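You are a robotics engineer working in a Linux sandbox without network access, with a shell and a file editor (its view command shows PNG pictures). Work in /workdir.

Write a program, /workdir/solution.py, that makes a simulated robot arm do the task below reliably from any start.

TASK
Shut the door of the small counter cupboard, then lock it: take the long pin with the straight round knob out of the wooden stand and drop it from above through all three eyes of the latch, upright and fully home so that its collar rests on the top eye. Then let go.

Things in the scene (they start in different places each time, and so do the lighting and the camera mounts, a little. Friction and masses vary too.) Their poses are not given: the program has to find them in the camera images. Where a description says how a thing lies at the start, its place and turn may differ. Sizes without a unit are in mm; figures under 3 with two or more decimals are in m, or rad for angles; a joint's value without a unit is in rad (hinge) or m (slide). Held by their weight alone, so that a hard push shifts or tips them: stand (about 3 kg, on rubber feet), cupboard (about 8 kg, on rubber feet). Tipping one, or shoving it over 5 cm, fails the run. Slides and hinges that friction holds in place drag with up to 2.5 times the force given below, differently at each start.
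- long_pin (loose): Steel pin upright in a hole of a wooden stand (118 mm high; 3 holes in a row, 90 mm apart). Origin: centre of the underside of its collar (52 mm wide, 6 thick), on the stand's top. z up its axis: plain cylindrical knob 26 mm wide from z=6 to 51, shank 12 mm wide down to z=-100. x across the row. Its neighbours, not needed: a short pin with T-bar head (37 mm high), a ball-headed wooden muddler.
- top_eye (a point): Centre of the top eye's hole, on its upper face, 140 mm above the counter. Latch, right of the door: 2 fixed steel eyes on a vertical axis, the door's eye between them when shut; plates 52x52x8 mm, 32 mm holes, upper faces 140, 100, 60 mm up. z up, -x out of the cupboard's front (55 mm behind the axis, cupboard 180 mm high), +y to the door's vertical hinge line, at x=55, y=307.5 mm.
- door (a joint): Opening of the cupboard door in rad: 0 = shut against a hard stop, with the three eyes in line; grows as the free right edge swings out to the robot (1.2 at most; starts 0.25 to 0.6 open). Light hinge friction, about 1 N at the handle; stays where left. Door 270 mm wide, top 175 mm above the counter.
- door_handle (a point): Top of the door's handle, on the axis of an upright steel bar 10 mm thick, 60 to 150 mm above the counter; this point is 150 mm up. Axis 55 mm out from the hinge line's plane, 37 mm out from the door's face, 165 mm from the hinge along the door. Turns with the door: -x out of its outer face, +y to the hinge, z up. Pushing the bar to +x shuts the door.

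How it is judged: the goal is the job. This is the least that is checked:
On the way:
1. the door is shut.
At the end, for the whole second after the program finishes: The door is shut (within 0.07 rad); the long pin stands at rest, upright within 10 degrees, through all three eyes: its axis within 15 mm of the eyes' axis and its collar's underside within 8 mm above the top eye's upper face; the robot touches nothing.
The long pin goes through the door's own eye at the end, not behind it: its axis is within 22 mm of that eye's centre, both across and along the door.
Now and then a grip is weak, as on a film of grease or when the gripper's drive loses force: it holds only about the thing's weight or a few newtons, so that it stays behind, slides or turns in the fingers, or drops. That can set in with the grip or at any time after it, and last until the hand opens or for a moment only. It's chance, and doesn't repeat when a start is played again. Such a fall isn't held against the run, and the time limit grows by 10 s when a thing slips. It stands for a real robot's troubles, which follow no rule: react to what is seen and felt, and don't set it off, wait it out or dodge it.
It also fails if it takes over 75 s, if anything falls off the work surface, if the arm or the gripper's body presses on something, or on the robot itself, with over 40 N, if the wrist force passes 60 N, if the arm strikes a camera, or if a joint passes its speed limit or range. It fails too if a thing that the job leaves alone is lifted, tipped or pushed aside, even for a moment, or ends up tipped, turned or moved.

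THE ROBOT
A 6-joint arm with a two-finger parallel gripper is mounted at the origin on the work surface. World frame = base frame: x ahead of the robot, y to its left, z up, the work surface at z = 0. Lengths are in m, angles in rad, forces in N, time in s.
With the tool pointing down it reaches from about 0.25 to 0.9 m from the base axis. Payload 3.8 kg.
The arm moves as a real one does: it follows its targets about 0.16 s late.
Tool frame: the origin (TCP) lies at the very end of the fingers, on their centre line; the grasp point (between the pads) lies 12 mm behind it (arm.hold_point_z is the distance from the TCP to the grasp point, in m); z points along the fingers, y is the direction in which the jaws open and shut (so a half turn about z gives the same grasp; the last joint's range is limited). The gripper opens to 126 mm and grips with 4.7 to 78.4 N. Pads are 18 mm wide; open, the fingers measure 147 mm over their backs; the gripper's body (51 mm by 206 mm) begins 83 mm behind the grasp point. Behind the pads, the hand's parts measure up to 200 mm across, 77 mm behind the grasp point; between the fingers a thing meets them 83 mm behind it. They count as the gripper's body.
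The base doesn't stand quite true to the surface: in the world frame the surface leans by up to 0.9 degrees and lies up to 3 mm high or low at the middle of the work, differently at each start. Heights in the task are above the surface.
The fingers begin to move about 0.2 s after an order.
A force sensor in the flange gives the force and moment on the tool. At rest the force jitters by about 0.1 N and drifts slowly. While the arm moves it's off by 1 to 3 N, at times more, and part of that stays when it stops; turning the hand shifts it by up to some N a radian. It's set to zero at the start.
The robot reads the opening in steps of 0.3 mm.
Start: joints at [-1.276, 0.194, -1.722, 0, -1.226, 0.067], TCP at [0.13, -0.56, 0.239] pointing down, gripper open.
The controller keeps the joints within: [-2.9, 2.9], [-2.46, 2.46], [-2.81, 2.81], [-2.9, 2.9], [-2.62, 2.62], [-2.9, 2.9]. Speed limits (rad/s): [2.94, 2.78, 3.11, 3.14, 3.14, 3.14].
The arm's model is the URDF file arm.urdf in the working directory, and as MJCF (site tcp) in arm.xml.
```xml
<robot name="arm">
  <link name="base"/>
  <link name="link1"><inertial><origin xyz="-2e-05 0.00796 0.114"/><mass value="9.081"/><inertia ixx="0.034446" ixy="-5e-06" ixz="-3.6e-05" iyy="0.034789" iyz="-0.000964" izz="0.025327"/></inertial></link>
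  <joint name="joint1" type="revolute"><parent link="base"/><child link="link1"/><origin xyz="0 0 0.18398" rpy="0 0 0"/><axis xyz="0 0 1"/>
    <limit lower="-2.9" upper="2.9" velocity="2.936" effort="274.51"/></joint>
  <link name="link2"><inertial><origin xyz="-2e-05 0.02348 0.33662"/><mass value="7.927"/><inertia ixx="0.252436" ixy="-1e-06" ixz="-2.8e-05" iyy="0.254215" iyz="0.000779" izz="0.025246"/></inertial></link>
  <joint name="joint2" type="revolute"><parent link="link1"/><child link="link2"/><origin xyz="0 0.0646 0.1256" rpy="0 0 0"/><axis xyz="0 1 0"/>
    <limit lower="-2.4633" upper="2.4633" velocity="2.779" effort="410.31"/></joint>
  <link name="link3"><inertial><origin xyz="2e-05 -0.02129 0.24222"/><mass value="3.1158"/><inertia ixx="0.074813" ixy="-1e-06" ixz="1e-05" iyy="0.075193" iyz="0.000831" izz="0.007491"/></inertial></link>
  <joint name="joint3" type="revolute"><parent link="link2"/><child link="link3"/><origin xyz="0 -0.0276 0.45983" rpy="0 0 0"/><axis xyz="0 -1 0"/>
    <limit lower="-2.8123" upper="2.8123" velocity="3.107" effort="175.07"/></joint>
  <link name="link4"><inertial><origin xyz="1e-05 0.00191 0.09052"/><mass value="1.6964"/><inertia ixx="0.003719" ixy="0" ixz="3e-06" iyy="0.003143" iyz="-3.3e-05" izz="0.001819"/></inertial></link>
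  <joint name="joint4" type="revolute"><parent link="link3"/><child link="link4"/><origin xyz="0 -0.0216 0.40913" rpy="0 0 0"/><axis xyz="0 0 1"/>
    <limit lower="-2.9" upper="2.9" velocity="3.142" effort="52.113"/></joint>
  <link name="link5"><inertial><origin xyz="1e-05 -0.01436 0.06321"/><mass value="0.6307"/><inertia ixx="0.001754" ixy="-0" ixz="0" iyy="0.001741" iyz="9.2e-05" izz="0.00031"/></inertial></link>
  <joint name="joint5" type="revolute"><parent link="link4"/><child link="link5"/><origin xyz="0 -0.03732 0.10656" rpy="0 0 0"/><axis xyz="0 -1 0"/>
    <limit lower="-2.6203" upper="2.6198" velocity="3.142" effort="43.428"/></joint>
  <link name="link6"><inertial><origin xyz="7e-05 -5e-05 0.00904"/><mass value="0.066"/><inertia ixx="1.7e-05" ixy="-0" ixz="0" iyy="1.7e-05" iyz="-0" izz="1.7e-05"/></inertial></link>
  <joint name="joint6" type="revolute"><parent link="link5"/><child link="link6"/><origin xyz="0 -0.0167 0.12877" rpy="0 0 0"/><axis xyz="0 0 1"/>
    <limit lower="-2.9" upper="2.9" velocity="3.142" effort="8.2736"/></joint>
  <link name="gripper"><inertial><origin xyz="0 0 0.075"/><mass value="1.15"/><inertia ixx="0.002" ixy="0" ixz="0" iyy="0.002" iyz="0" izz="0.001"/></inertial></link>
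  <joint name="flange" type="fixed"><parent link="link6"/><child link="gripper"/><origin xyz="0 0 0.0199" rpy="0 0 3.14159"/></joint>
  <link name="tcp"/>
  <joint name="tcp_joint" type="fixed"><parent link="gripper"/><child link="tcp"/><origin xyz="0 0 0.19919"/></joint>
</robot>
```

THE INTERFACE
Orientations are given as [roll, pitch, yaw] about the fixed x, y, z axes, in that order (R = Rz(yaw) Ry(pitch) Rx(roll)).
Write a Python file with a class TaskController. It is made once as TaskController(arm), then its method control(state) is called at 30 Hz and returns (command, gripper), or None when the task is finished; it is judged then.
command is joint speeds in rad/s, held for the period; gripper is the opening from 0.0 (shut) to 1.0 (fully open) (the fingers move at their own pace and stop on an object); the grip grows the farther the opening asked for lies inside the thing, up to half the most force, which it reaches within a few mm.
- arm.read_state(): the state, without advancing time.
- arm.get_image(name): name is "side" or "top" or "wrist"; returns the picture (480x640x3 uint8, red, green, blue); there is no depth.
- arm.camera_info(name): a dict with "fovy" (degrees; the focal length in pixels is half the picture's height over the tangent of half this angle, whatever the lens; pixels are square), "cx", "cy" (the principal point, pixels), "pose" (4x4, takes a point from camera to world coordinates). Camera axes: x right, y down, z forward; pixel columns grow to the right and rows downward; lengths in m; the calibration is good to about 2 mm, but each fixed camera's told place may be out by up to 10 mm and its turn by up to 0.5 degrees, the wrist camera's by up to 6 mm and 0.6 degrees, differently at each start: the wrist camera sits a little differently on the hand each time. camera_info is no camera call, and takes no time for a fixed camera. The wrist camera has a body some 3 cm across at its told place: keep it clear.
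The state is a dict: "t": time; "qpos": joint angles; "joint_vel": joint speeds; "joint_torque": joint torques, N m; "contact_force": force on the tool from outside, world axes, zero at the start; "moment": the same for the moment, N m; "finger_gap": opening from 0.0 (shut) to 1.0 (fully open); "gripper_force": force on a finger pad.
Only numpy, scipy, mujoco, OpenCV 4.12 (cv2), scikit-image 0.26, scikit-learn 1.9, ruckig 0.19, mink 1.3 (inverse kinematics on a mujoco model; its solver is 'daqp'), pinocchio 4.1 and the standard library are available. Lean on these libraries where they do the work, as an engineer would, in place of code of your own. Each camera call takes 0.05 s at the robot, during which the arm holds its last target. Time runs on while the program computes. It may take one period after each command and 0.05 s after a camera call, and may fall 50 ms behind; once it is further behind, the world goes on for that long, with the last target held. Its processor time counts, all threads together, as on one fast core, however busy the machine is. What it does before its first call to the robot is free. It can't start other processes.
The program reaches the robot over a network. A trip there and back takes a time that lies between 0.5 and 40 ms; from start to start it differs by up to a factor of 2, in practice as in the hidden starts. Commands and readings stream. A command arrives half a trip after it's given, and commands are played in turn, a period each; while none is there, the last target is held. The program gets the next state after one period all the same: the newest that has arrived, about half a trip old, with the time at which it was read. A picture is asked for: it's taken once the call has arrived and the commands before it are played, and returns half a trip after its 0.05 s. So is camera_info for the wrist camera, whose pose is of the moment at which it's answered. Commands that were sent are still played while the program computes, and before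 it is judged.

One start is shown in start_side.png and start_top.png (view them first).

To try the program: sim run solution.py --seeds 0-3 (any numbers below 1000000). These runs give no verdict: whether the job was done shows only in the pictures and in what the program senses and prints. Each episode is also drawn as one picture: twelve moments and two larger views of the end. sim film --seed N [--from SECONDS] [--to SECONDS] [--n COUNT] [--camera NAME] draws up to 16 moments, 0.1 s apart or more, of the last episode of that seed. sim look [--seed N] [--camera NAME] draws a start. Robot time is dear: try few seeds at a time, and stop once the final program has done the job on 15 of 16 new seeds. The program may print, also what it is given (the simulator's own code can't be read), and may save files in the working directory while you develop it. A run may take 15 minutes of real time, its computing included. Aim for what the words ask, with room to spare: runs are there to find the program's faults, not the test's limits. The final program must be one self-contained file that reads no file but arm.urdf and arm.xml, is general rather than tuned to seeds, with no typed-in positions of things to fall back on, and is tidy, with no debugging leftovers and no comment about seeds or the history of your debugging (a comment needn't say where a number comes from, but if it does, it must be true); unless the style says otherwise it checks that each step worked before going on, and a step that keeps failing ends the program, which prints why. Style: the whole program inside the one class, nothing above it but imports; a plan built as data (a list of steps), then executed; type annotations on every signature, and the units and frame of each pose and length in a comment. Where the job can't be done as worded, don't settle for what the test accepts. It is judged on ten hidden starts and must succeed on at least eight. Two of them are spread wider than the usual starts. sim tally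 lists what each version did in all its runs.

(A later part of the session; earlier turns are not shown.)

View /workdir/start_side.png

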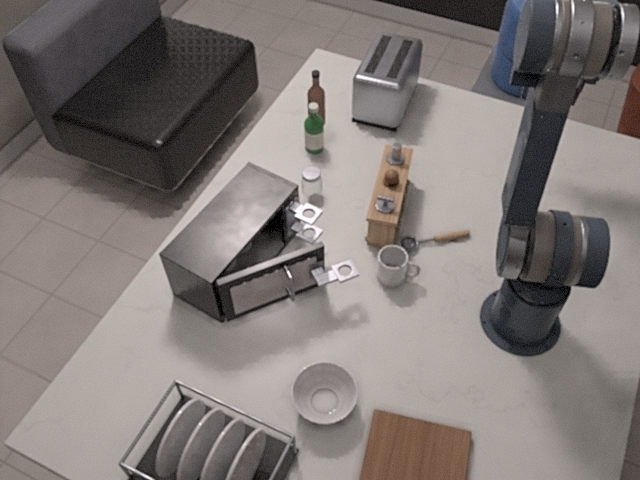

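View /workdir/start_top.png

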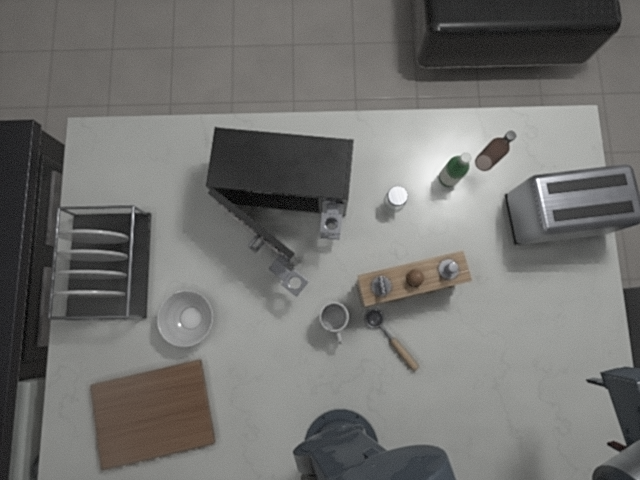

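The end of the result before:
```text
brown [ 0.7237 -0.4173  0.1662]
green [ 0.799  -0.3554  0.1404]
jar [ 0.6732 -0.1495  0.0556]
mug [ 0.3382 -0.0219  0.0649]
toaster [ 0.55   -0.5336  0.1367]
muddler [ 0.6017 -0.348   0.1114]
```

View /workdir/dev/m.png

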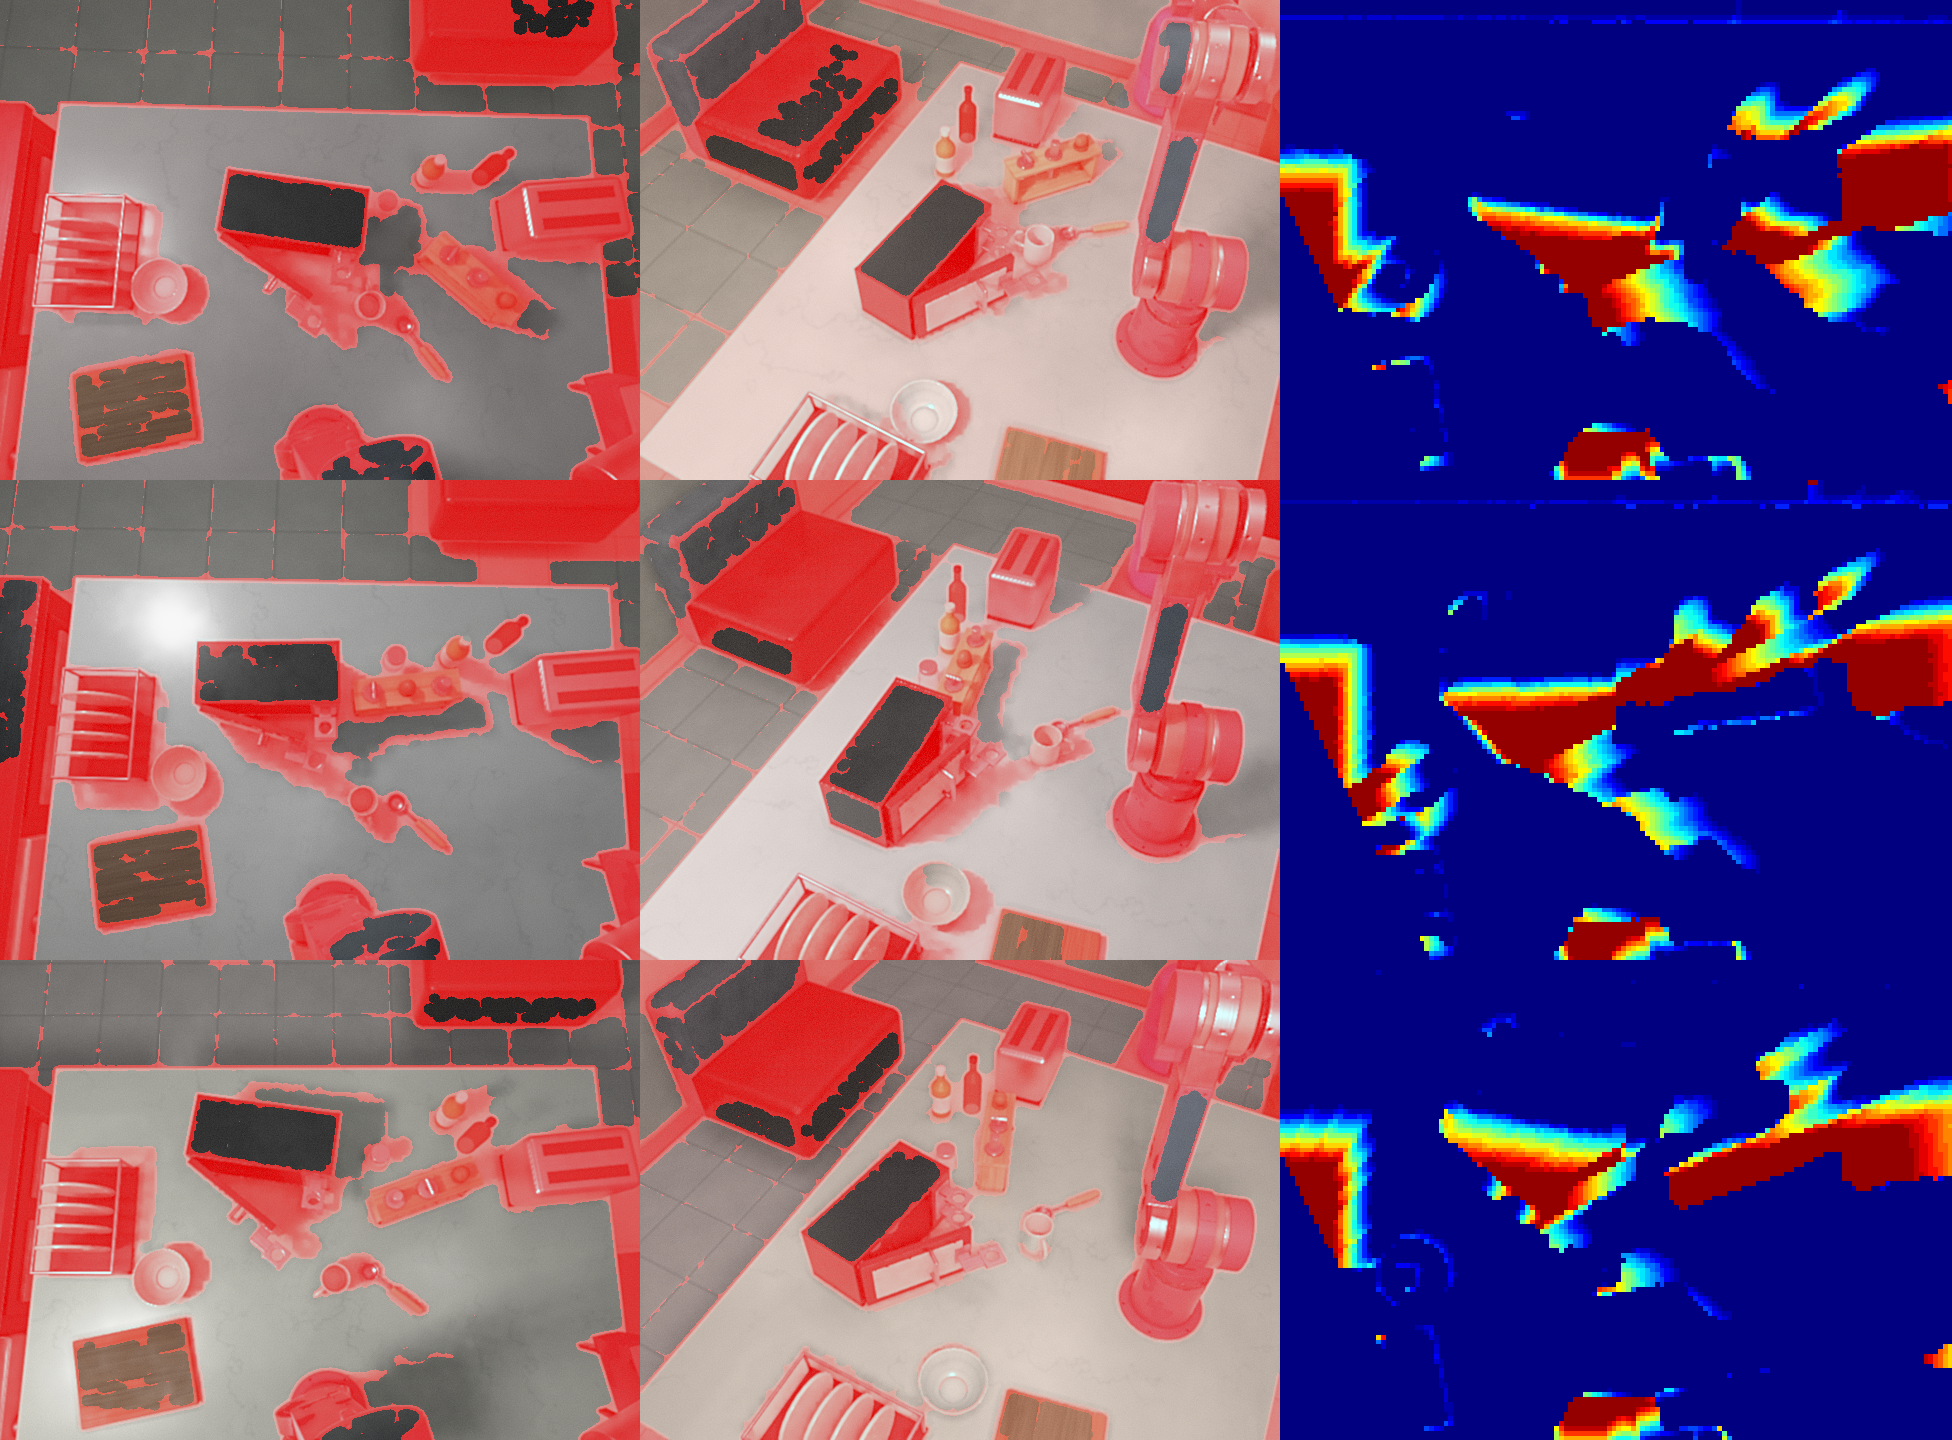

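```bash
cd /workdir; cat > solution.py <<'E'
from __future__ import annotations

from collections.abc import Callable, Generator, Sequence
from itertools import product
from typing import NamedTuple

import cv2
import mink
import mujoco
import numpy as np
import ruckig
from numpy.typing import ArrayLike
from scipy.interpolate import CubicSpline
from scipy.optimize import differential_evolution
from scipy.spatial.transform import Rotation, Slerp


class TaskController:
    """Shuts the cupboard's door and locks it with the long pin.

    Units are m, rad, N and s throughout. A pose is a 4x4 matrix into the world frame, and a point
    is in the world frame, unless its comment names another. The other frames are:
      tool:  origin at the TCP, z along the fingers, y along the jaws' travel, camera towards +x;
      latch: origin at the top eye's centre, z up, x into the cupboard, y towards the hinge;
      door:  the latch frame moved to the hinge line, turning with the door;
      stand: origin at the middle hole on the top face, z up, y along the row;
      pin:   origin under the collar, z towards the knob.
    Whatever takes time is a generator that yields one joint target (rad) per control period.
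    """

    PERIOD = 1 / 30  # s
    SETTLE = 0.35  # s, for the arm to catch up with its target
    JOINT_SPEED = np.array([1.3, 1.2, 1.3, 1.8, 1.8, 2.2])  # rad/s
    JOINT_ACCELERATION = np.array([3.0, 3.0, 3.0, 5.0, 5.0, 7.0])  # rad/s^2
    JAW_TRAVEL = 0.126  # m
    JAW_READY = 0.056  # m, opening with which the fingers pass over the knob
    TRAVEL_Z = 0.27  # m, world: TCP height at which the empty hand clears everything

    CUPBOARD_SIZE = (0.158, 0.360)  # m, its top along latch x and y
    CUPBOARD_CENTRE = np.array([0.134, 0.142, 0.040])  # m, latch frame: middle of its top
    EYE_HEIGHT = 0.140  # m above the counter
    HINGE = np.array([0.055, 0.3075, 0.0])  # m, latch frame
    DOOR_FACE, DOOR_BACK, DOOR_EDGE, DOOR_TOP = -0.018, -0.002, -0.270, 0.035  # m, door x, x, y, z
    DOOR_SHUT = 0.015  # rad, widest measured opening that counts as shut
    STAND_SIZE = (0.080, 0.280)  # m, its top along stand x and y
    STAND_HEIGHT = 0.118  # m above the counter
    STAND_HOLES = (-0.090, 0.0, 0.090)  # m, stand y
    # m, pin frame: radius, lowest z and highest z of the knob, the collar and the shank
    PIN_PARTS = ((0.013, 0.006, 0.051), (0.026, 0.0, 0.006), (0.006, -0.100, 0.0))
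    PIN_TIP = np.array([0.0, 0.0, -0.100])  # m, pin frame
    PIN_SEEN = 0.3  # least outline match (1 is perfect) that counts as the pin

    class Failed(Exception):
        """A step did not achieve what it is for."""

    class Step(NamedTuple):
        name: str
        action: Callable[[], Generator]
        fallback: str  # the step to go back to when this one fails
        skip_if: Callable[[], bool] | None = None

    class View(NamedTuple):
        colour: np.ndarray  # logarithm of the picture's red, green and blue
        edges: np.ndarray  # see _edge_field
        pose: np.ndarray  # camera to world
        focal: float  # pixels
        centre: np.ndarray  # pixels

    def __init__(self, arm: object) -> None:
        cv2.setNumThreads(1)
        self.arm = arm
        self.model = mujoco.MjModel.from_xml_path("arm.xml")
        self.kinematics = mink.Configuration(self.model)
        self.tcp_task = mink.FrameTask("tcp", "site", 1.0, 0.3, lm_damping=1e-3)
        self.joint_limits = [mink.ConfigurationLimit(self.model, min_distance_from_limits=0.05)]
        self.pin_segments, self.pin_visible = self._pin_template()
        self.rng = np.random.default_rng(0)

        self.state = arm.read_state()
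        self.target = np.array(self.state["qpos"])  # rad
        self.opening = self.JAW_TRAVEL  # m, asked of the jaws
        self.mount_error = np.zeros(3)  # m, wrist camera frame: its true place less its told place
        self.stand = np.eye(4)  # stand to world
        self.latch = np.eye(4)  # latch to world
        self.pin = np.eye(4)  # pin to world, as last seen
        self.held = np.eye(4)  # pin to tool, while it is gripped
        self.door_angle = np.inf  # rad
        self.script = self._execute(self._plan())

    def control(self, state: dict) -> tuple[np.ndarray, float] | None:
        self.state = state
        target = next(self.script, None)
        if target is None:
            return None
        speeds = (target - self.target) / self.PERIOD
        self.target = target
        return speeds, self.opening / self.JAW_TRAVEL

    # ---------------------------------------------------------------- plan

    def _plan(self) -> list[Step]:
        step = self.Step
        return [
            step("survey", self._survey, "survey"),
            step("measure stand", self._measure_stand, "measure stand"),
            step("measure latch", self._measure_latch, "measure latch"),
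            step("shut door", self._shut_door, "measure latch", self._door_is_shut),
            step("locate pin", self._locate_pin, "locate pin"),
            step("grip pin", self._grip_pin, "locate pin", self._pin_is_home),
            step("lift pin", self._lift_pin, "locate pin", self._pin_is_home),
            step("carry pin", self._carry_pin, "locate pin", self._pin_is_home),
            step("insert pin", self._insert_pin, "carry pin", self._pin_is_home),
            step("let go", self._let_go, "let go"),
            step("check lock", self._check_lock, "locate pin"),
        ]

    def _execute(self, plan: list[Step], tries: int = 4) -> Generator:
        names = [step.name for step in plan]
        failures = dict.fromkeys(names, 0)
        index = 0
        while index < len(plan):
            step = plan[index]
            try:
                if not (step.skip_if and step.skip_if()):
                    yield from step.action()
                index += 1
            except self.Failed as reason:
                failures[step.name] += 1
                print(f"{self.state['t']:.1f} s: '{step.name}' failed: {reason}")
                if failures[step.name] == tries:
                    print(f"Giving up: '{step.name}' failed {tries} times.")
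                    return
                index = names.index(step.fallback)
        print("The door is shut and the pin is home.")

    # ---------------------------------------------------------------- steps

    def _survey(self) -> Generator:
        """Finds the dark cupboard top and the wooden stand, roughly, in the top camera."""
        yield self.target
        top = self._view("top")
        darkness = -top.colour.mean(axis=2)
        woodiness = 2 * np.clip(top.colour[..., 0] - top.colour[..., 2], 0, 0.5)
        cupboard, cupboard_contrast = self._find_rectangle(
            top, darkness, self.CUPBOARD_SIZE, self.EYE_HEIGHT + self.CUPBOARD_CENTRE[2],
            np.radians(np.arange(-50, 51, 2.5)), open_front=True, roughness_cost=8.0)
        self.stand, stand_contrast = self._find_rectangle(
            top, woodiness, self.STAND_SIZE, self.STAND_HEIGHT, np.radians(np.arange(-90, 90, 4)))
        self.latch = cupboard @ self._pose(-self.CUPBOARD_CENTRE)
        if min(cupboard_contrast, stand_contrast) < 0.1:
            raise self.Failed("the cupboard or the stand is not in the top picture")

    def _measure_stand(self) -> Generator:
        """Measures the stand and the wrist camera's mount from three sides, and picks the pin."""
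        x, y = np.array(self.STAND_SIZE) / 2
        outline = self._polyline([(x, y, 0), (x, -y, 0), (-x, -y, 0), (-x, y, 0), (x, y, 0)], 20)
        bearing = np.arctan2(self.stand[1, 3], self.stand[0, 3])
        views, fits = [], []
        for turn, lean in ((-1.3, 0.25), (0.0, -0.2), (1.3, 0.25)):  # rad
            view = yield from self._look_at(self.stand[:3, 3], bearing + turn, 0.37, lean)
            fit, match = self._fit_outline([view], outline, self.stand, (0.045, 0.045, 0.015), 0.4)
            if match < 0.35:
                raise self.Failed("the stand's outline is not in the wrist picture")
            self.stand = fit
            views.append(view)
            fits.append(fit)

        # Each view sees the stand displaced by the mount's error, which turns with the camera.
        design = np.vstack([np.hstack([np.eye(3), -view.pose[:3, :3]]) for view in views])
        seen = np.concatenate([fit[:3, 3] for fit in fits])
        solution = np.linalg.lstsq(design, seen, rcond=None)[0]
        if np.abs(design @ solution - seen).max() > 0.004:
            raise self.Failed("the views of the stand disagree")
        self.stand = self._pose(solution[:3], self._yaw(fits[1]))
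        self.mount_error += solution[3:]
        views = [view._replace(pose=view.pose @ self._pose(solution[3:])) for view in views]

        holes = [self.stand @ self._pose((0, hole, 0)) for hole in self.STAND_HOLES]
        pins, matches = zip(*(self._fit_pin(views, hole, (0.007, 0.007, 0.003), (0.06, 0.06), False)
                              for hole in holes))
        if max(matches) < self.PIN_SEEN:
            raise self.Failed("nothing in the stand looks like the long pin")
        self.pin = pins[np.argmax(matches)]

    def _measure_latch(self) -> Generator:
        """Measures the top eye and the door's opening from two sides."""
        half, front, top = 0.026, self.HINGE[0], self.CUPBOARD_CENTRE[2]  # m, latch frame
        side = self.CUPBOARD_CENTRE[1] - self.CUPBOARD_SIZE[1] / 2
        plate = [(half, half, 0), (-half, half, 0), (-half, -half, 0), (half, -half, 0)]
        corner = [(front, 0.2, top), (front, side, top), (0.17, side, top)]
        outline = np.concatenate(
            [self._polyline(plate, 10), self._ring(0.016, 0.0), self._polyline(corner, 20)])
        aim = self._apply(self.latch, (0.0, 0.04, 0.0))
        views = []
        for turn in (-1.0, 0.0):
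            views.append((yield from self._look_at(aim, self._yaw(self.latch) + turn, 0.34)))
        rough, _ = self._fit_outline(views, outline, self.latch, (0.035, 0.035, 0.0), 0.12)
        latch, match = self._fit_outline(views, outline, rough, (0.006, 0.006, 0.012), 0.03)
        if match < 0.35:
            raise self.Failed("the latch's outline is not in the wrist pictures")
        self.latch = latch
        self._measure_door(views)

    def _shut_door(self) -> Generator:
        """Pushes the door's face with the closed fingertips until the stop is felt."""
        def pushing(angle: float) -> np.ndarray:
            """Tool pose with the fingers against the door, between its handle and its edge."""
            fingertips = (self.DOOR_FACE - 0.009, -0.225, self.DOOR_TOP - 0.020)  # m, door frame
            return self._down(self._apply(self._door(angle), fingertips), self._yaw(self.latch))

        start, ajar, beyond = self.door_angle + 0.11, 0.03, -0.04  # rad
        self.opening = 0.0
        yield from self._travel(self._above(pushing(start)))
        if (yield from self._line(pushing(start), 0.15, 12.0)):
            raise self.Failed("the fingers met something in front of the door")
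        arc = [pushing(angle) for angle in np.linspace(start, ajar, 9)[1:]]
        if not (yield from self._follow(arc, 0.08, 12.0)):
            yield from self._line(pushing(beyond), 0.008, 5.0)
        yield from self._line(self._tool() @ self._pose((-0.012, 0, 0)), 0.1)
        yield from self._rise()
        self.opening = self.JAW_TRAVEL
        aim = self._apply(self.latch, (0.0, 0.06, 0.0))
        self._measure_door([(yield from self._look_at(aim, self._yaw(self.latch), 0.34))])
        if not self._door_is_shut():
            raise self.Failed(f"the door is still {self.door_angle:.3f} rad open")

    def _locate_pin(self) -> Generator:
        yield from self._let_go()
        view = yield from self._look_at(self.pin[:3, 3], self._yaw(self.stand), 0.3)
        self.pin, match = self._fit_pin([view], self.pin, (0.008, 0.008, 0.0), (0.0, 0.0), False)
        if match < self.PIN_SEEN:
            raise self.Failed("no pin")

    def _grip_pin(self) -> Generator:
        grasp = self._down(self._apply(self.pin, (0, 0, 0.014)), self._yaw(self.stand))
        self.opening = self.JAW_READY
        yield from self._travel(grasp @ self._pose((0, 0, -0.07)))
        if (yield from self._line(grasp, 0.08, 12.0)):
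            raise self.Failed("the fingers met something on the way to the knob")
        yield from self._jaws(0.0)
        self.held = np.linalg.inv(grasp) @ self._pose(self.pin[:3, 3], self._yaw(self.stand))
        self._measure_held()

    def _lift_pin(self) -> Generator:
        yield from self._line(self._pose((0, 0, 0.06)) @ self._tool(), 0.12, 20.0)
        self._measure_held()
        yield from self._line(self._pose((0, 0, 0.135)) @ self._tool(), 0.25)

    def _carry_pin(self) -> Generator:
        yield from self._travel(self.latch @ self._pose((0, 0, 0.175)) @ np.linalg.inv(self.held))
        yield from self._line(self.latch @ self._pose((0, 0, 0.125)) @ np.linalg.inv(self.held), 0.15)
        yield from self._wait(self.SETTLE)
        self._measure_held()

    def _insert_pin(self) -> Generator:
        yield from self._line(self.latch @ self._pose((0, 0, 0.11)) @ np.linalg.inv(self.held), 0.1)
        yield from self._line(self.latch @ self._pose((0, 0, 0.008)) @ np.linalg.inv(self.held), 0.04, 8.0)
        yield from self._line(self.latch @ self._pose((0, 0, -0.008)) @ np.linalg.inv(self.held), 0.01, 5.0)
        self._measure_held()

    def _let_go(self) -> Generator:
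        yield from self._jaws(self.JAW_READY)
        yield from self._line(self._tool() @ self._pose((0, 0, -0.07)), 0.15)

    def _check_lock(self) -> Generator:
        self.opening = self.JAW_TRAVEL
        view = yield from self._look_at(self.latch[:3, 3], self._yaw(self.latch), 0.32)
        self._measure_door([view])
        self.pin, match = self._fit_pin([view], self.latch, (0.015, 0.015, 0.01), (0.1, 0.1), False)

    def _measure_held(self) -> None:
        view = self._view("wrist")
        tool = self._forward(self.state["qpos"])
        self.pin, match = self._fit_pin([view], tool @ self.held, (0.008, 0.004, 0.03), (0.0, 0.15))
        if self._gap() < 0.02:
            raise self.Failed("lost")

    # ---------------------------------------------------------------- the scene

    def _door(self, angle: float) -> np.ndarray:
        """Door-to-world pose at an opening angle."""
        return self.latch @ self._pose(self.HINGE, -angle)

    def _door_is_shut(self) -> bool:
        return self.door_angle < self.DOOR_SHUT

    def _pin_is_home(self) -> bool:
        pin = np.linalg.inv(self.latch) @ self.pin  # pin to latch
        return np.hypot(*pin[:2, 3]) < 0.012 and abs(pin[2, 3]) < 0.005 and pin[2, 2] > np.cos(0.12)

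    def _measure_door(self, views: Sequence[View]) -> None:
        """Updates the door's angle from the outline of its top."""
        corners = [(self.DOOR_FACE, -0.1), (self.DOOR_FACE, self.DOOR_EDGE),
                   (self.DOOR_BACK, self.DOOR_EDGE), (self.DOOR_BACK, -0.1)]  # m, door frame
        outline = self._polyline([(x, y, self.DOOR_TOP) for x, y in corners], 20)
        angles = np.arange(-0.02, 1.2, 0.001)
        segments = np.array([self._apply(self._door(angle), outline) for angle in angles])
        matches = np.mean([self._match(view, segments) for view in views], axis=0)
        if matches.max() < 0.25:
            raise self.Failed("the door's outline is not in the wrist picture")
        self.door_angle = angles[matches.argmax()]

    # ---------------------------------------------------------------- vision

    def _view(self, camera: str) -> View:
        picture = self.arm.get_image(camera).astype(np.float32)
        info = self.arm.camera_info(camera)
        pose = np.array(info["pose"])
        if camera == "wrist":
            pose = pose @ self._pose(self.mount_error)
        colour = np.log(cv2.GaussianBlur(picture, (0, 0), 0.8) + 20)
        focal = len(picture) / 2 / np.tan(np.radians(info["fovy"]) / 2)
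        centre = np.array([info["cx"], info["cy"]])
        return self.View(colour, self._edge_field(colour), pose, focal, centre)

    @staticmethod
    def _edge_field(colour: np.ndarray) -> np.ndarray:
        """Per pixel, edge strength (0 to 1) times cosine and sine of twice the gradient's angle."""
        dx, dy = cv2.Sobel(colour, -1, 1, 0) / 8, cv2.Sobel(colour, -1, 0, 1) / 8
        field = np.dstack([(dx * dx - dy * dy).mean(axis=2), (2 * dx * dy).mean(axis=2)])
        energy = np.linalg.norm(field, axis=2, keepdims=True) + 1e-12
        return field / (energy + 0.03 * np.sqrt(energy))

    @staticmethod
    def _project(view: View, points: np.ndarray) -> np.ndarray:
        """Pixels (column, row) of world points."""
        local = (points.reshape(-1, 3) - view.pose[:3, 3]) @ view.pose[:3, :3]
        pixels = view.focal * local[:, :2] / local[:, 2:] + view.centre
        return pixels.astype(np.float32).reshape(*points.shape[:-1], 2)

    def _find_rectangle(self, view: View, feature: np.ndarray, size: tuple[float, float],
                        height: float, yaws: np.ndarray, open_front: bool = False,
                        roughness_cost: float = 0.0) -> tuple[np.ndarray, float]:
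        """Pose and contrast of the level rectangle, within reach, whose every side stands out."""
        cell = 0.005  # m
        ticks = np.arange(-0.65, 0.65, cell)
        grid = np.stack(np.meshgrid(ticks, ticks, 0.0, indexing="ij"), axis=-1)[:, :, 0]
        rows, columns = (round(length / 2 / cell) for length in size)
        poses, contrasts = [], []
        for yaw in yaws:
            points = self._apply(self._pose((0.5, 0.0, height), yaw), grid)  # the reach ahead
            plan = cv2.remap(feature, self._project(view, points), None, cv2.INTER_LINEAR,
                             borderMode=cv2.BORDER_REPLICATE)
            strips = (cv2.blur(plan, (2 * columns - 1, 3)), cv2.blur(plan, (3, 2 * rows - 1)))
            sides = [np.roll(strips[axis], sign * (half - 2), axis)
                     - np.roll(strips[axis], sign * (half + 2), axis)
                     for axis, half in enumerate((rows, columns)) for sign in (1, -1)]
            sides = np.array(sides[1:] if open_front else sides)
            detail = np.abs(plan - cv2.blur(plan, (7, 7)))
            roughness = cv2.blur(detail, (2 * columns - 7, 2 * rows - 7))
            contrast = sides.min(axis=0) + 0.3 * sides.mean(axis=0) - roughness_cost * roughness
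            reach = np.hypot(points[..., 0], points[..., 1])
            contrast[(reach < 0.25) | (reach > 0.95) | (points[..., 0] < 0.1)] = -np.inf
            poses.append(self._pose(points.reshape(-1, 3)[contrast.argmax()], yaw))
            contrasts.append(contrast.max())
        return poses[np.argmax(contrasts)], max(contrasts)

    def _match(self, view: View, segments: np.ndarray,
               weights: np.ndarray | None = None) -> np.ndarray:
        """How well (-1 to 1) outlines, as world points [outline, segment, end], lie along edges."""
        pixels = self._project(view, segments)
        start, end = pixels[:, :, 0], pixels[:, :, 1]
        du, dv = np.moveaxis(end - start, -1, 0)
        edges = cv2.remap(view.edges, (start + end) / 2, None, cv2.INTER_LINEAR)
        along = edges[..., 0] * (dv * dv - du * du) - edges[..., 1] * 2 * du * dv
        return np.average(along / (du * du + dv * dv + 1e-3), axis=1, weights=weights)

    def _search(self, match: Callable[[np.ndarray], np.ndarray], guess: np.ndarray,
                spread: ArrayLike) -> tuple[np.ndarray, float]:
        """Best pose and its match within `spread` (x, y, z, roll, pitch, yaw in its own frame)."""
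        spread = np.array(spread)
        free = spread > 0

        def poses(shares: np.ndarray) -> np.ndarray:
            change = np.zeros((len(shares), 6))
            change[:, free] = shares * spread[free]
            moved = np.tile(np.eye(4), (len(shares), 1, 1))
            moved[:, :3, 3] = change[:, :3]
            moved[:, :3, :3] = Rotation.from_rotvec(change[:, 3:]).as_matrix()
            return guess @ moved

        def cost(shares: np.ndarray) -> np.ndarray:
            return -match(poses(shares.T))

        count = 5000 if spread[:2].max() > 0.02 else 600
        scatter = self.rng.uniform(-1, 1, (count, free.sum()))
        best = differential_evolution(
            cost, [(-1, 1)] * free.sum(), init=scatter[np.argsort(cost(scatter.T))[:50]],
            maxiter=80, tol=0.004, vectorized=True, updating="deferred", polish=False, rng=self.rng)
        return poses(best.x[None])[0], -best.fun

    def _fit_outline(self, views: Sequence[View], outline: np.ndarray, guess: np.ndarray,
                     shift: Sequence[float], turn: float) -> tuple[np.ndarray, float]:
        """Pose and match of a level thing, within `shift` (its x, y, z) and `turn` of a guess."""
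        def match(poses: np.ndarray) -> np.ndarray:
            segments = self._apply(poses, outline)
            return np.mean([self._match(view, segments) for view in views], axis=0)

        return self._search(match, guess, (*shift, 0.0, 0.0, turn))

    def _fit_pin(self, views: Sequence[View], guess: np.ndarray, shift: Sequence[float],
                 tilt: Sequence[float], shank: bool = True) -> tuple[np.ndarray, float]:
        """Pose and match of the pin, within `shift` (its x, y, z) and `tilt` (about its x, y)."""
        def match(poses: np.ndarray) -> np.ndarray:
            return np.mean([self._match_pin(view, poses, shank) for view in views], axis=0)

        return self._search(match, guess, (*shift, *tilt, 0.0))

    def _match_pin(self, view: View, poses: np.ndarray, shank: bool) -> np.ndarray:
        """Match of the pin's visible outline at each pose, with or without the shank."""
        axis = poses[:, :3, 2]
        sight = self._unit(view.pose[:3, 3] - poses[:, :3, 3])
        facing = poses.copy()
        facing[:, :3, 1] = self._unit(np.cross(axis, sight))
        facing[:, :3, 0] = np.cross(facing[:, :3, 1], axis)
        degrees = np.degrees(np.arccos(np.clip((axis * sight).sum(axis=1), -1, 1)))
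        used = (self.pin_segments[:, :, 2].min(axis=1) >= 0) | shank
        weights = self.pin_visible[degrees.round().astype(int)][:, used]
        return self._match(view, self._apply(facing, self.pin_segments[used]), weights)

    def _pin_template(self) -> tuple[np.ndarray, np.ndarray]:
        """The pin's outline (pin frame) as seen from its +x side, and the weight of each segment
        for each whole degree between the axis and the line of sight; hidden ones weigh nothing."""
        rims = [self._ring(radius, z, 8 if z < 0 else 24)
                for radius, *ends in self.PIN_PARTS for z in ends]
        flanks = [self._polyline([(0, y, low), (0, y, high)], round((high - low) / 0.005))
                  for radius, low, high in self.PIN_PARTS for y in (radius, -radius)]
        segments = np.concatenate(rims + flanks)
        x, y, z = segments[:, 0].T
        angle = np.radians(np.linspace(0.1, 179.8, 181))[:, None]
        sin, cos = np.sin(angle), np.cos(angle)
        weights = np.where(z == segments[:, 1, 2], 1.0, sin)
        skin = 1e-4  # m, so that a part does not hide its own surface
        for radius, low, high in self.PIN_PARTS:
            chord = np.sqrt(np.maximum((radius - skin) ** 2 - y**2, 0))
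            ends = np.array([(low + skin - z) / cos, (high - skin - z) / cos])
            enters = np.maximum((-chord - x) / sin, ends.min(axis=0).clip(0))
            leaves = np.minimum((chord - x) / sin, ends.max(axis=0))
            weights[enters < leaves] = 0
        return segments, weights

    # ---------------------------------------------------------------- motion

    def _wait(self, duration: float) -> Generator:
        for _ in range(round(duration / self.PERIOD)):
            yield self.target

    def _gap(self) -> float:
        """The jaws' measured opening in m."""
        return self.state["finger_gap"] * self.JAW_TRAVEL

    def _jaws(self, opening: float) -> Generator:
        """Orders an opening (m) and waits until the fingers stand still."""
        self.opening = opening
        yield from self._wait(0.4)
        for _ in range(20):
            before = self._gap()
            yield from self._wait(0.13)
            if abs(self._gap() - before) < 0.0005:
                return

    def _look_at(self, point: np.ndarray, yaw: float, distance: float,
                 lean: float = 0.0) -> Generator[np.ndarray, None, View]:
        """Wrist picture of a world point, with the hand leaning about its y from straight down."""
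        mount = np.linalg.inv(self._forward(self.state["qpos"])) @ self.arm.camera_info("wrist")["pose"] if not hasattr(self, "mount") else self.mount
        self.mount = mount
        tool = self._down(point, yaw) @ self._pose((0, 0, 0), pitch=lean)
        in_view = self._apply(self.mount, (0.0, -0.1 * distance, distance))  # m, tool frame
        yield from self._travel(tool @ self._pose(-in_view))
        yield from self._wait(self.SETTLE)
        return self._view("wrist")

    def _above(self, tool: np.ndarray) -> np.ndarray:
        """A tool pose raised to travelling height."""
        return self._pose((0, 0, max(self.TRAVEL_Z - tool[2, 3], 0))) @ tool

    def _rise(self) -> Generator:
        if self._tool()[2, 3] < self.TRAVEL_Z - 0.05:
            yield from self._line(self._above(self._tool()), 0.3)

    def _travel(self, goal: np.ndarray, speed: float = 0.6) -> Generator:
        """Takes the TCP straight to a tool pose, turning the hand the way its joints allow."""
        yield from self._rise()
        joints = self._posture(goal)
        if joints is None:
            raise self.Failed("the place is out of reach")
        path = [self._forward(q) for q in np.linspace(self.target, joints, 9)]
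        for pose, place in zip(path, np.linspace(path[0][:3, 3], goal[:3, 3], len(path))):
            pose[:3, 3] = place
        yield from self._follow(path[1:], speed)

    def _line(self, goal: np.ndarray, speed: float,
              force_limit: float | None = None) -> Generator[np.ndarray, None, bool]:
        """Moves straight to a tool pose nearby; see _follow."""
        start = self._tool()
        shares = np.linspace(0, 1, 7)[1:]
        path = np.array([start + share * (goal - start) for share in shares])
        turn = Slerp([0, 1], Rotation.from_matrix([start[:3, :3], goal[:3, :3]]))
        path[:, :3, :3] = turn(shares).as_matrix()
        return (yield from self._follow(path, speed, force_limit))

    def _follow(self, path: Sequence[np.ndarray], speed: float,
                force_limit: float | None = None) -> Generator[np.ndarray, None, bool]:
        """Moves through evenly spaced tool poses at up to `speed` (m/s). Given a force limit (N),
        it starts and ends at rest, and returns whether it was stopped by that much force."""
        knots = [self.target]
        for pose in path:
            knots.append(self._inverse(pose, knots[-1]))
            if knots[-1] is None:
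                raise self.Failed("the path leaves the arm's reach")
        spline = CubicSpline(np.linspace(0, 1, len(knots)), knots)
        length = len(path) * np.linalg.norm((path[0] - self._tool())[:3, 3]) + 1e-4  # m
        if force_limit:
            yield from self._wait(self.SETTLE)
        resting = np.array(self.state["contact_force"])
        stopped = False
        for share in self._timing(spline, speed / length, 1.2 / length):
            yield spline(share)
            if force_limit and np.linalg.norm(self.state["contact_force"] - resting) > force_limit:
                stopped = True
                # The target runs ahead of the arm: take it back to where the contact was felt.
                yield from np.linspace(self.target, self.state["qpos"], 4)[1:]
                break
        if force_limit:
            yield from self._wait(self.SETTLE)
        return stopped

    def _timing(self, spline: CubicSpline, rate: float, acceleration: float) -> list[float]:
        """Share of a joint path done after each period, within `rate` (1/s), `acceleration`
        (1/s^2) and the joints' own limits."""
        shares = np.linspace(0, 1, 50)
        slope, bend = (np.abs(spline(shares, order)).max(axis=0) + 1e-6 for order in (1, 2))
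        acceleration = min(acceleration, *(self.JOINT_ACCELERATION / slope))
        move = ruckig.InputParameter(1)
        move.current_position, move.target_position = [0.0], [1.0]
        move.max_velocity = [
            min(rate, *(self.JOINT_SPEED / slope), *np.sqrt(self.JOINT_ACCELERATION / bend))]
        move.max_acceleration, move.max_jerk = [acceleration], [8 * acceleration]
        profile = ruckig.Trajectory(1)
        ruckig.Ruckig(1).calculate(move, profile)
        times = np.arange(self.PERIOD, profile.duration, self.PERIOD)
        return [profile.at_time(time)[0][0] for time in times] + [1.0]

    # ---------------------------------------------------------------- kinematics and geometry

    def _tool(self) -> np.ndarray:
        """Tool pose at the present joint target."""
        return self._forward(self.target)

    def _forward(self, joints: np.ndarray) -> np.ndarray:
        self.kinematics.update(joints)
        return self.kinematics.get_transform_frame_to_world("tcp", "site").as_matrix()

    def _inverse(self, tool: np.ndarray, near: np.ndarray) -> np.ndarray | None:
        """Joint angles for a tool pose, close to `near`; None if there are none."""
        self.kinematics.update(near)
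        self.tcp_task.set_target(mink.SE3.from_matrix(tool))
        for _ in range(30):
            if np.linalg.norm(self.tcp_task.compute_error(self.kinematics)) < 1e-5:
                return self.kinematics.q.copy()
            change = mink.solve_ik(self.kinematics, [self.tcp_task], 1.0, "daqp",
                                   damping=1e-8, limits=self.joint_limits)
            self.kinematics.integrate_inplace(change, 0.4 / max(np.abs(change).max(), 0.4))
        return None

    def _posture(self, tool: np.ndarray) -> np.ndarray | None:
        """Elbow-up joint angles for a tool pose; None if there are none."""
        bearing = np.arctan2(tool[1, 3], tool[0, 3])
        twist = (bearing - self._yaw(tool) + np.pi) % (2 * np.pi) - np.pi
        return self._inverse(tool, np.array([bearing, 0.2, -1.7, 0, -1.2, np.clip(twist, -2.8, 2.8)]))

    @staticmethod
    def _pose(place: ArrayLike, yaw: float = 0.0, pitch: float = 0.0,
              roll: float = 0.0) -> np.ndarray:
        pose = np.eye(4)
        pose[:3, :3] = Rotation.from_euler("xyz", [roll, pitch, yaw]).as_matrix()
        pose[:3, 3] = place
        return pose

    def _down(self, place: ArrayLike, yaw: float) -> np.ndarray:
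        """Tool pose that points straight down at a world point."""
        return self._pose(place, yaw, roll=np.pi)

    @staticmethod
    def _yaw(pose: np.ndarray) -> float:
        return np.arctan2(pose[1, 0], pose[0, 0])

    @staticmethod
    def _unit(vectors: np.ndarray) -> np.ndarray:
        return vectors / (np.linalg.norm(vectors, axis=-1, keepdims=True) + 1e-12)

    @staticmethod
    def _apply(poses: np.ndarray, points: ArrayLike) -> np.ndarray:
        """Takes an array of points through one pose, or through each of several."""
        points = np.asarray(points)
        turned = points.reshape(-1, 3) @ np.swapaxes(poses[..., :3, :3], -1, -2)
        return (turned + poses[..., None, :3, 3]).reshape(*poses.shape[:-2], *points.shape)

    @staticmethod
    def _polyline(corners: Sequence[ArrayLike], pieces: int) -> np.ndarray:
        """Segments [segment, end, xyz] through the corners, so many to each side."""
        sides = [np.linspace(start, end, pieces + 1) for start, end in zip(corners, corners[1:])]
        return np.concatenate([np.stack([side[:-1], side[1:]], axis=1) for side in sides])

    def _ring(self, radius: float, z: float, pieces: int = 24) -> np.ndarray:
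        """Segments of a circle about the z axis."""
        angles = np.linspace(0, 2 * np.pi, pieces + 1)
        return self._polyline([(radius * np.cos(a), radius * np.sin(a), z) for a in angles], 1)
E
cat > dev/hook.py <<'E'

import pickle, time
np.set_printoptions(precision=3,suppress=True,linewidth=200)
Base=TaskController
class TaskController(Base):
    def __init__(s,arm):
        s.log=[];s.views=[];s.calls=[];s.cur=''
        super().__init__(arm)
        s.key=int(abs(arm.camera_info('side')['pose'][0][3])*1e6)%100000
    def _plan(s):
        def wrap(st):
            def act():
                s.cur=st.name;print(f"[{s.state['t']:.1f}] {st.name}")
                yield from st.action()
            return st._replace(action=act)
        return [wrap(x) for x in super()._plan()]
    def control(s,st):
        r=super().control(st)
        s.log.append((s.cur,st,s.target))
        if r is None or st['t']>74.5 and not hasattr(s,'dumped'):
            s.dumped=1
            print('key',s.key,'mount',s.mount_error*1e3,'final pin in latch',(np.linalg.inv(s.latch)@s.pin)[:3,2:].T.ravel()*1e3)
            pickle.dump(dict(log=s.log,views=[(n,c,(np.exp(v.colour)-20).round().clip(0,255).astype('u1'),v.pose,v.focal,v.centre) for n,c,v in s.views],calls=s.calls,latch=s.latch,stand=s.stand,mount=s.mount),open(f'/workdir/data/run_{s.key}.pkl','wb'))
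        return r
    def _view(s,c):
        v=super()._view(c);s.views.append((s.cur,c,v));return v
    def _fit_outline(s,*a):
        p,m=super()._fit_outline(*a)
        if VERB or m<.45: print('    outline',p[:3,3]*1e3,round(s._yaw(p),3),round(m,2))
        return p,m
    def _fit_pin(s,views,g,*a,**k):
        p,m=super()._fit_pin(views,g,*a,**k);d=np.linalg.inv(g)@p
        s.calls.append((s.cur,[[i for i,x in enumerate(s.views) if x[2].colour is v.colour][0] for v in views],[v.pose for v in views],g,p,m))
        print('    pin',(p[:3,3]*1e3).round(1),p[:3,2],'d',(d[:3,3]*1e3).round(1),d[:2,2],'m',round(m,2),'gap',round(s._gap()*1e3,1),'F',round(s.state['gripper_force'],1));return p,m
    def _measure_door(s,v):
        super()._measure_door(v);print('    door',round(s.door_angle,3))
    def _follow(s,path,speed,force_limit=None):
        r=yield from super()._follow(path,speed,force_limit)
        if r: print('    contact',s._apply(np.linalg.inv(s.latch),s._tool()[:3,3])*1e3)
        return r
E
cat > dev/run.sh <<'E'
#!/bin/bash
cd /workdir; (cat solution.py; echo "VERB=${V:-0}"; cat dev/hook.py $2) > dev/traced.py; sim run dev/traced.py --seeds $1
E
chmod +x dev/run.sh; V=1 dev/run.sh 0-1
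```

```text
seed 0: ran (39.97 s, 1.81 s of it while the program computed)
  peaks (forces smoothed over 0.04 s; joint_speed as a share of its limit): {'wrist_N': 10.54, 'joint_speed': 0.7}
  printed:
    [0.0] survey
    [0.0] measure stand
        outline [ 565.515 -253.299  119.955] 0.358 0.65
        outline [ 561.283 -256.447  122.829] 0.357 0.74
        outline [ 561.388 -260.774  119.873] 0.354 0.63
        pin [ 595.  -338.5  118.2] [-0.067  0.039  0.997] d [ 0.3  3.7 -1.1] [-0.05  0.06] m 0.31 gap 126.0 F 0.0
        pin [ 561.4 -257.4  120. ] [-0.041 -0.035  0.999] d [-2.8  1.4  0.6] [-0.051 -0.019] m 0.33 gap 126.0 F 0.0
        pin [ 532.7 -172.4  116.4] [-0.001 -0.012  1.   ] d [-0.   1.1 -2.9] [-0.005 -0.01 ] m 0.56 gap 126.0 F 0.0
    [5.9] measure latch
        outline [534.409  32.366 140.   ] -0.133 0.59
        outline [535.28   32.919 146.601] -0.13 0.64
        door 0.522
    [9.8] shut door
        contact [28.541 82.973 15.756]
        door -0.004
    [19.1] locate pin
        pin [ 534.3 -174.2  116.4] [-0.001 -0.012  1.   ] d [ 0.8 -2.3 -0. ] [-0. -0.] m 0.53 gap 56.1 F 0.0
    [22.2] grip pin
        pin [ 536.3 -177.3  124.4] [0.109 0.042 0.993] d [ 0.3 -2.9  7.2] [ 0.118 -0.   ] m 0.44 gap 25.3 F 39.2
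    [25.1] lift pin
        pin [ 534.1 -176.5  171.3] [-0.039 -0.014  0.999] d [-1.3 -2.  -5.6] [-0.04 -0.  ] m 0.41 gap 25.3 F 39.2
    [27.7] carry pin
        pin [535.5  31.3 274.2] [ 0.023 -0.004  1.   ] d [-0.  -1.9  1.6] [ 0.025 -0.   ] m 0.41 gap 25.3 F 39.2
    [29.6] insert pin
        contact [0.521 0.208 8.141]
        pin [534.3  31.3 143.7] [ 0.104 -0.014  0.994] d [-1.4 -2.1  3.1] [0.106 0.   ] m 0.39 gap 25.3 F 39.2
    [35.9] let go
    [37.5] check lock
        door 0.001
        pin [535.9  31.8 148. ] [0.015 0.016 1.   ] d [ 0.8 -1.1  1.4] [0.013 0.018] m 0.47 gap 126.0 F 0.0
    The door is shut and the pin is home.
    key 81226 mount [ 0.237 -4.54   0.831] final pin in latch [ 13.302  17.765 999.754   0.81   -1.055   1.368]
seed 1: ran (39.88 s, 1.73 s of it while the program computed)
  peaks (forces smoothed over 0.04 s; joint_speed as a share of its limit): {'wrist_N': 14.26, 'joint_speed': 0.7}
  printed:
    [0.0] survey
    [0.0] measure stand
        outline [ 498.669 -187.088  118.923] -0.134 0.61
        outline [ 491.556 -185.183  120.447] -0.136 0.66
        outline [ 487.692 -190.958  118.65 ] -0.134 0.54
        pin [ 478.9 -278.3  117.2] [-0.007 -0.013  1.   ] d [-2.8  1.1 -2.5] [-0.006 -0.013] m 0.47 gap 126.0 F 0.0
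        pin [ 492.1 -192.8  116.8] [-0.056 -0.037  0.998] d [-1.3 -2.4 -2.9] [-0.051 -0.044] m 0.28 gap 126.0 F 0.0
        pin [ 507.7 -105.2  122.6] [-0.063 -0.02   0.998] d [ 2.4 -3.5  3. ] [-0.06  -0.029] m 0.28 gap 126.0 F 0.0
    [5.9] measure latch
        outline [456.153 118.523 140.   ] 0.155 0.57
        outline [456.268 118.887 144.909] 0.161 0.57
        door 0.347
    [9.9] shut door
        contact [28.909 83.004 15.918]
        door -0.012
    [18.5] locate pin
        pin [ 477.4 -277.7  117.2] [-0.007 -0.013  1.   ] d [-1.6  0.4  0. ] [-0. -0.] m 0.46 gap 56.1 F 0.0
    [21.8] grip pin
        pin [ 478.3 -280.6  124.9] [ 0.093 -0.011  0.996] d [ 0.4 -2.1  6.7] [0.095 0.   ] m 0.36 gap 25.3 F 39.2
    [24.7] lift pin
        pin [ 475.  -277.5  174.4] [ 0.022 -0.003  1.   ] d [-3.   0.  -3.5] [ 0.025 -0.   ] m 0.37 gap 25.3 F 39.2
    [27.4] carry pin
        pin [458.3 118.1 278.2] [0.014 0.001 1.   ] d [ 1.1 -1.3  7.1] [ 0.016 -0.   ] m 0.35 gap 25.3 F 39.2
    [29.6] insert pin
        contact [ 0.977 -0.135  9.079]
        pin [458.2 118.1 152.6] [0.116 0.019 0.993] d [ 0.6 -1.2 12.8] [0.12 0.  ] m 0.35 gap 25.3 F 39.2
    [35.9] let go
    [37.4] check lock
        door -0.004
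        pin [456.6 117.3 140.7] [0.022 0.05  0.999] d [ 0.1 -1.6 -4.2] [0.03  0.046] m 0.45 gap 126.0 F 0.0
    The door is shut and the pin is home.
    key 97856 mount [ 4.588 -3.801 -0.971] final pin in latch [ 29.838  45.767 998.506   0.052  -1.606  -4.189]
seed 0 drawn, picture: /workdir/pics/film_7_0.png
seed 1 drawn, picture: /workdir/pics/film_7_1.png
2 run
```

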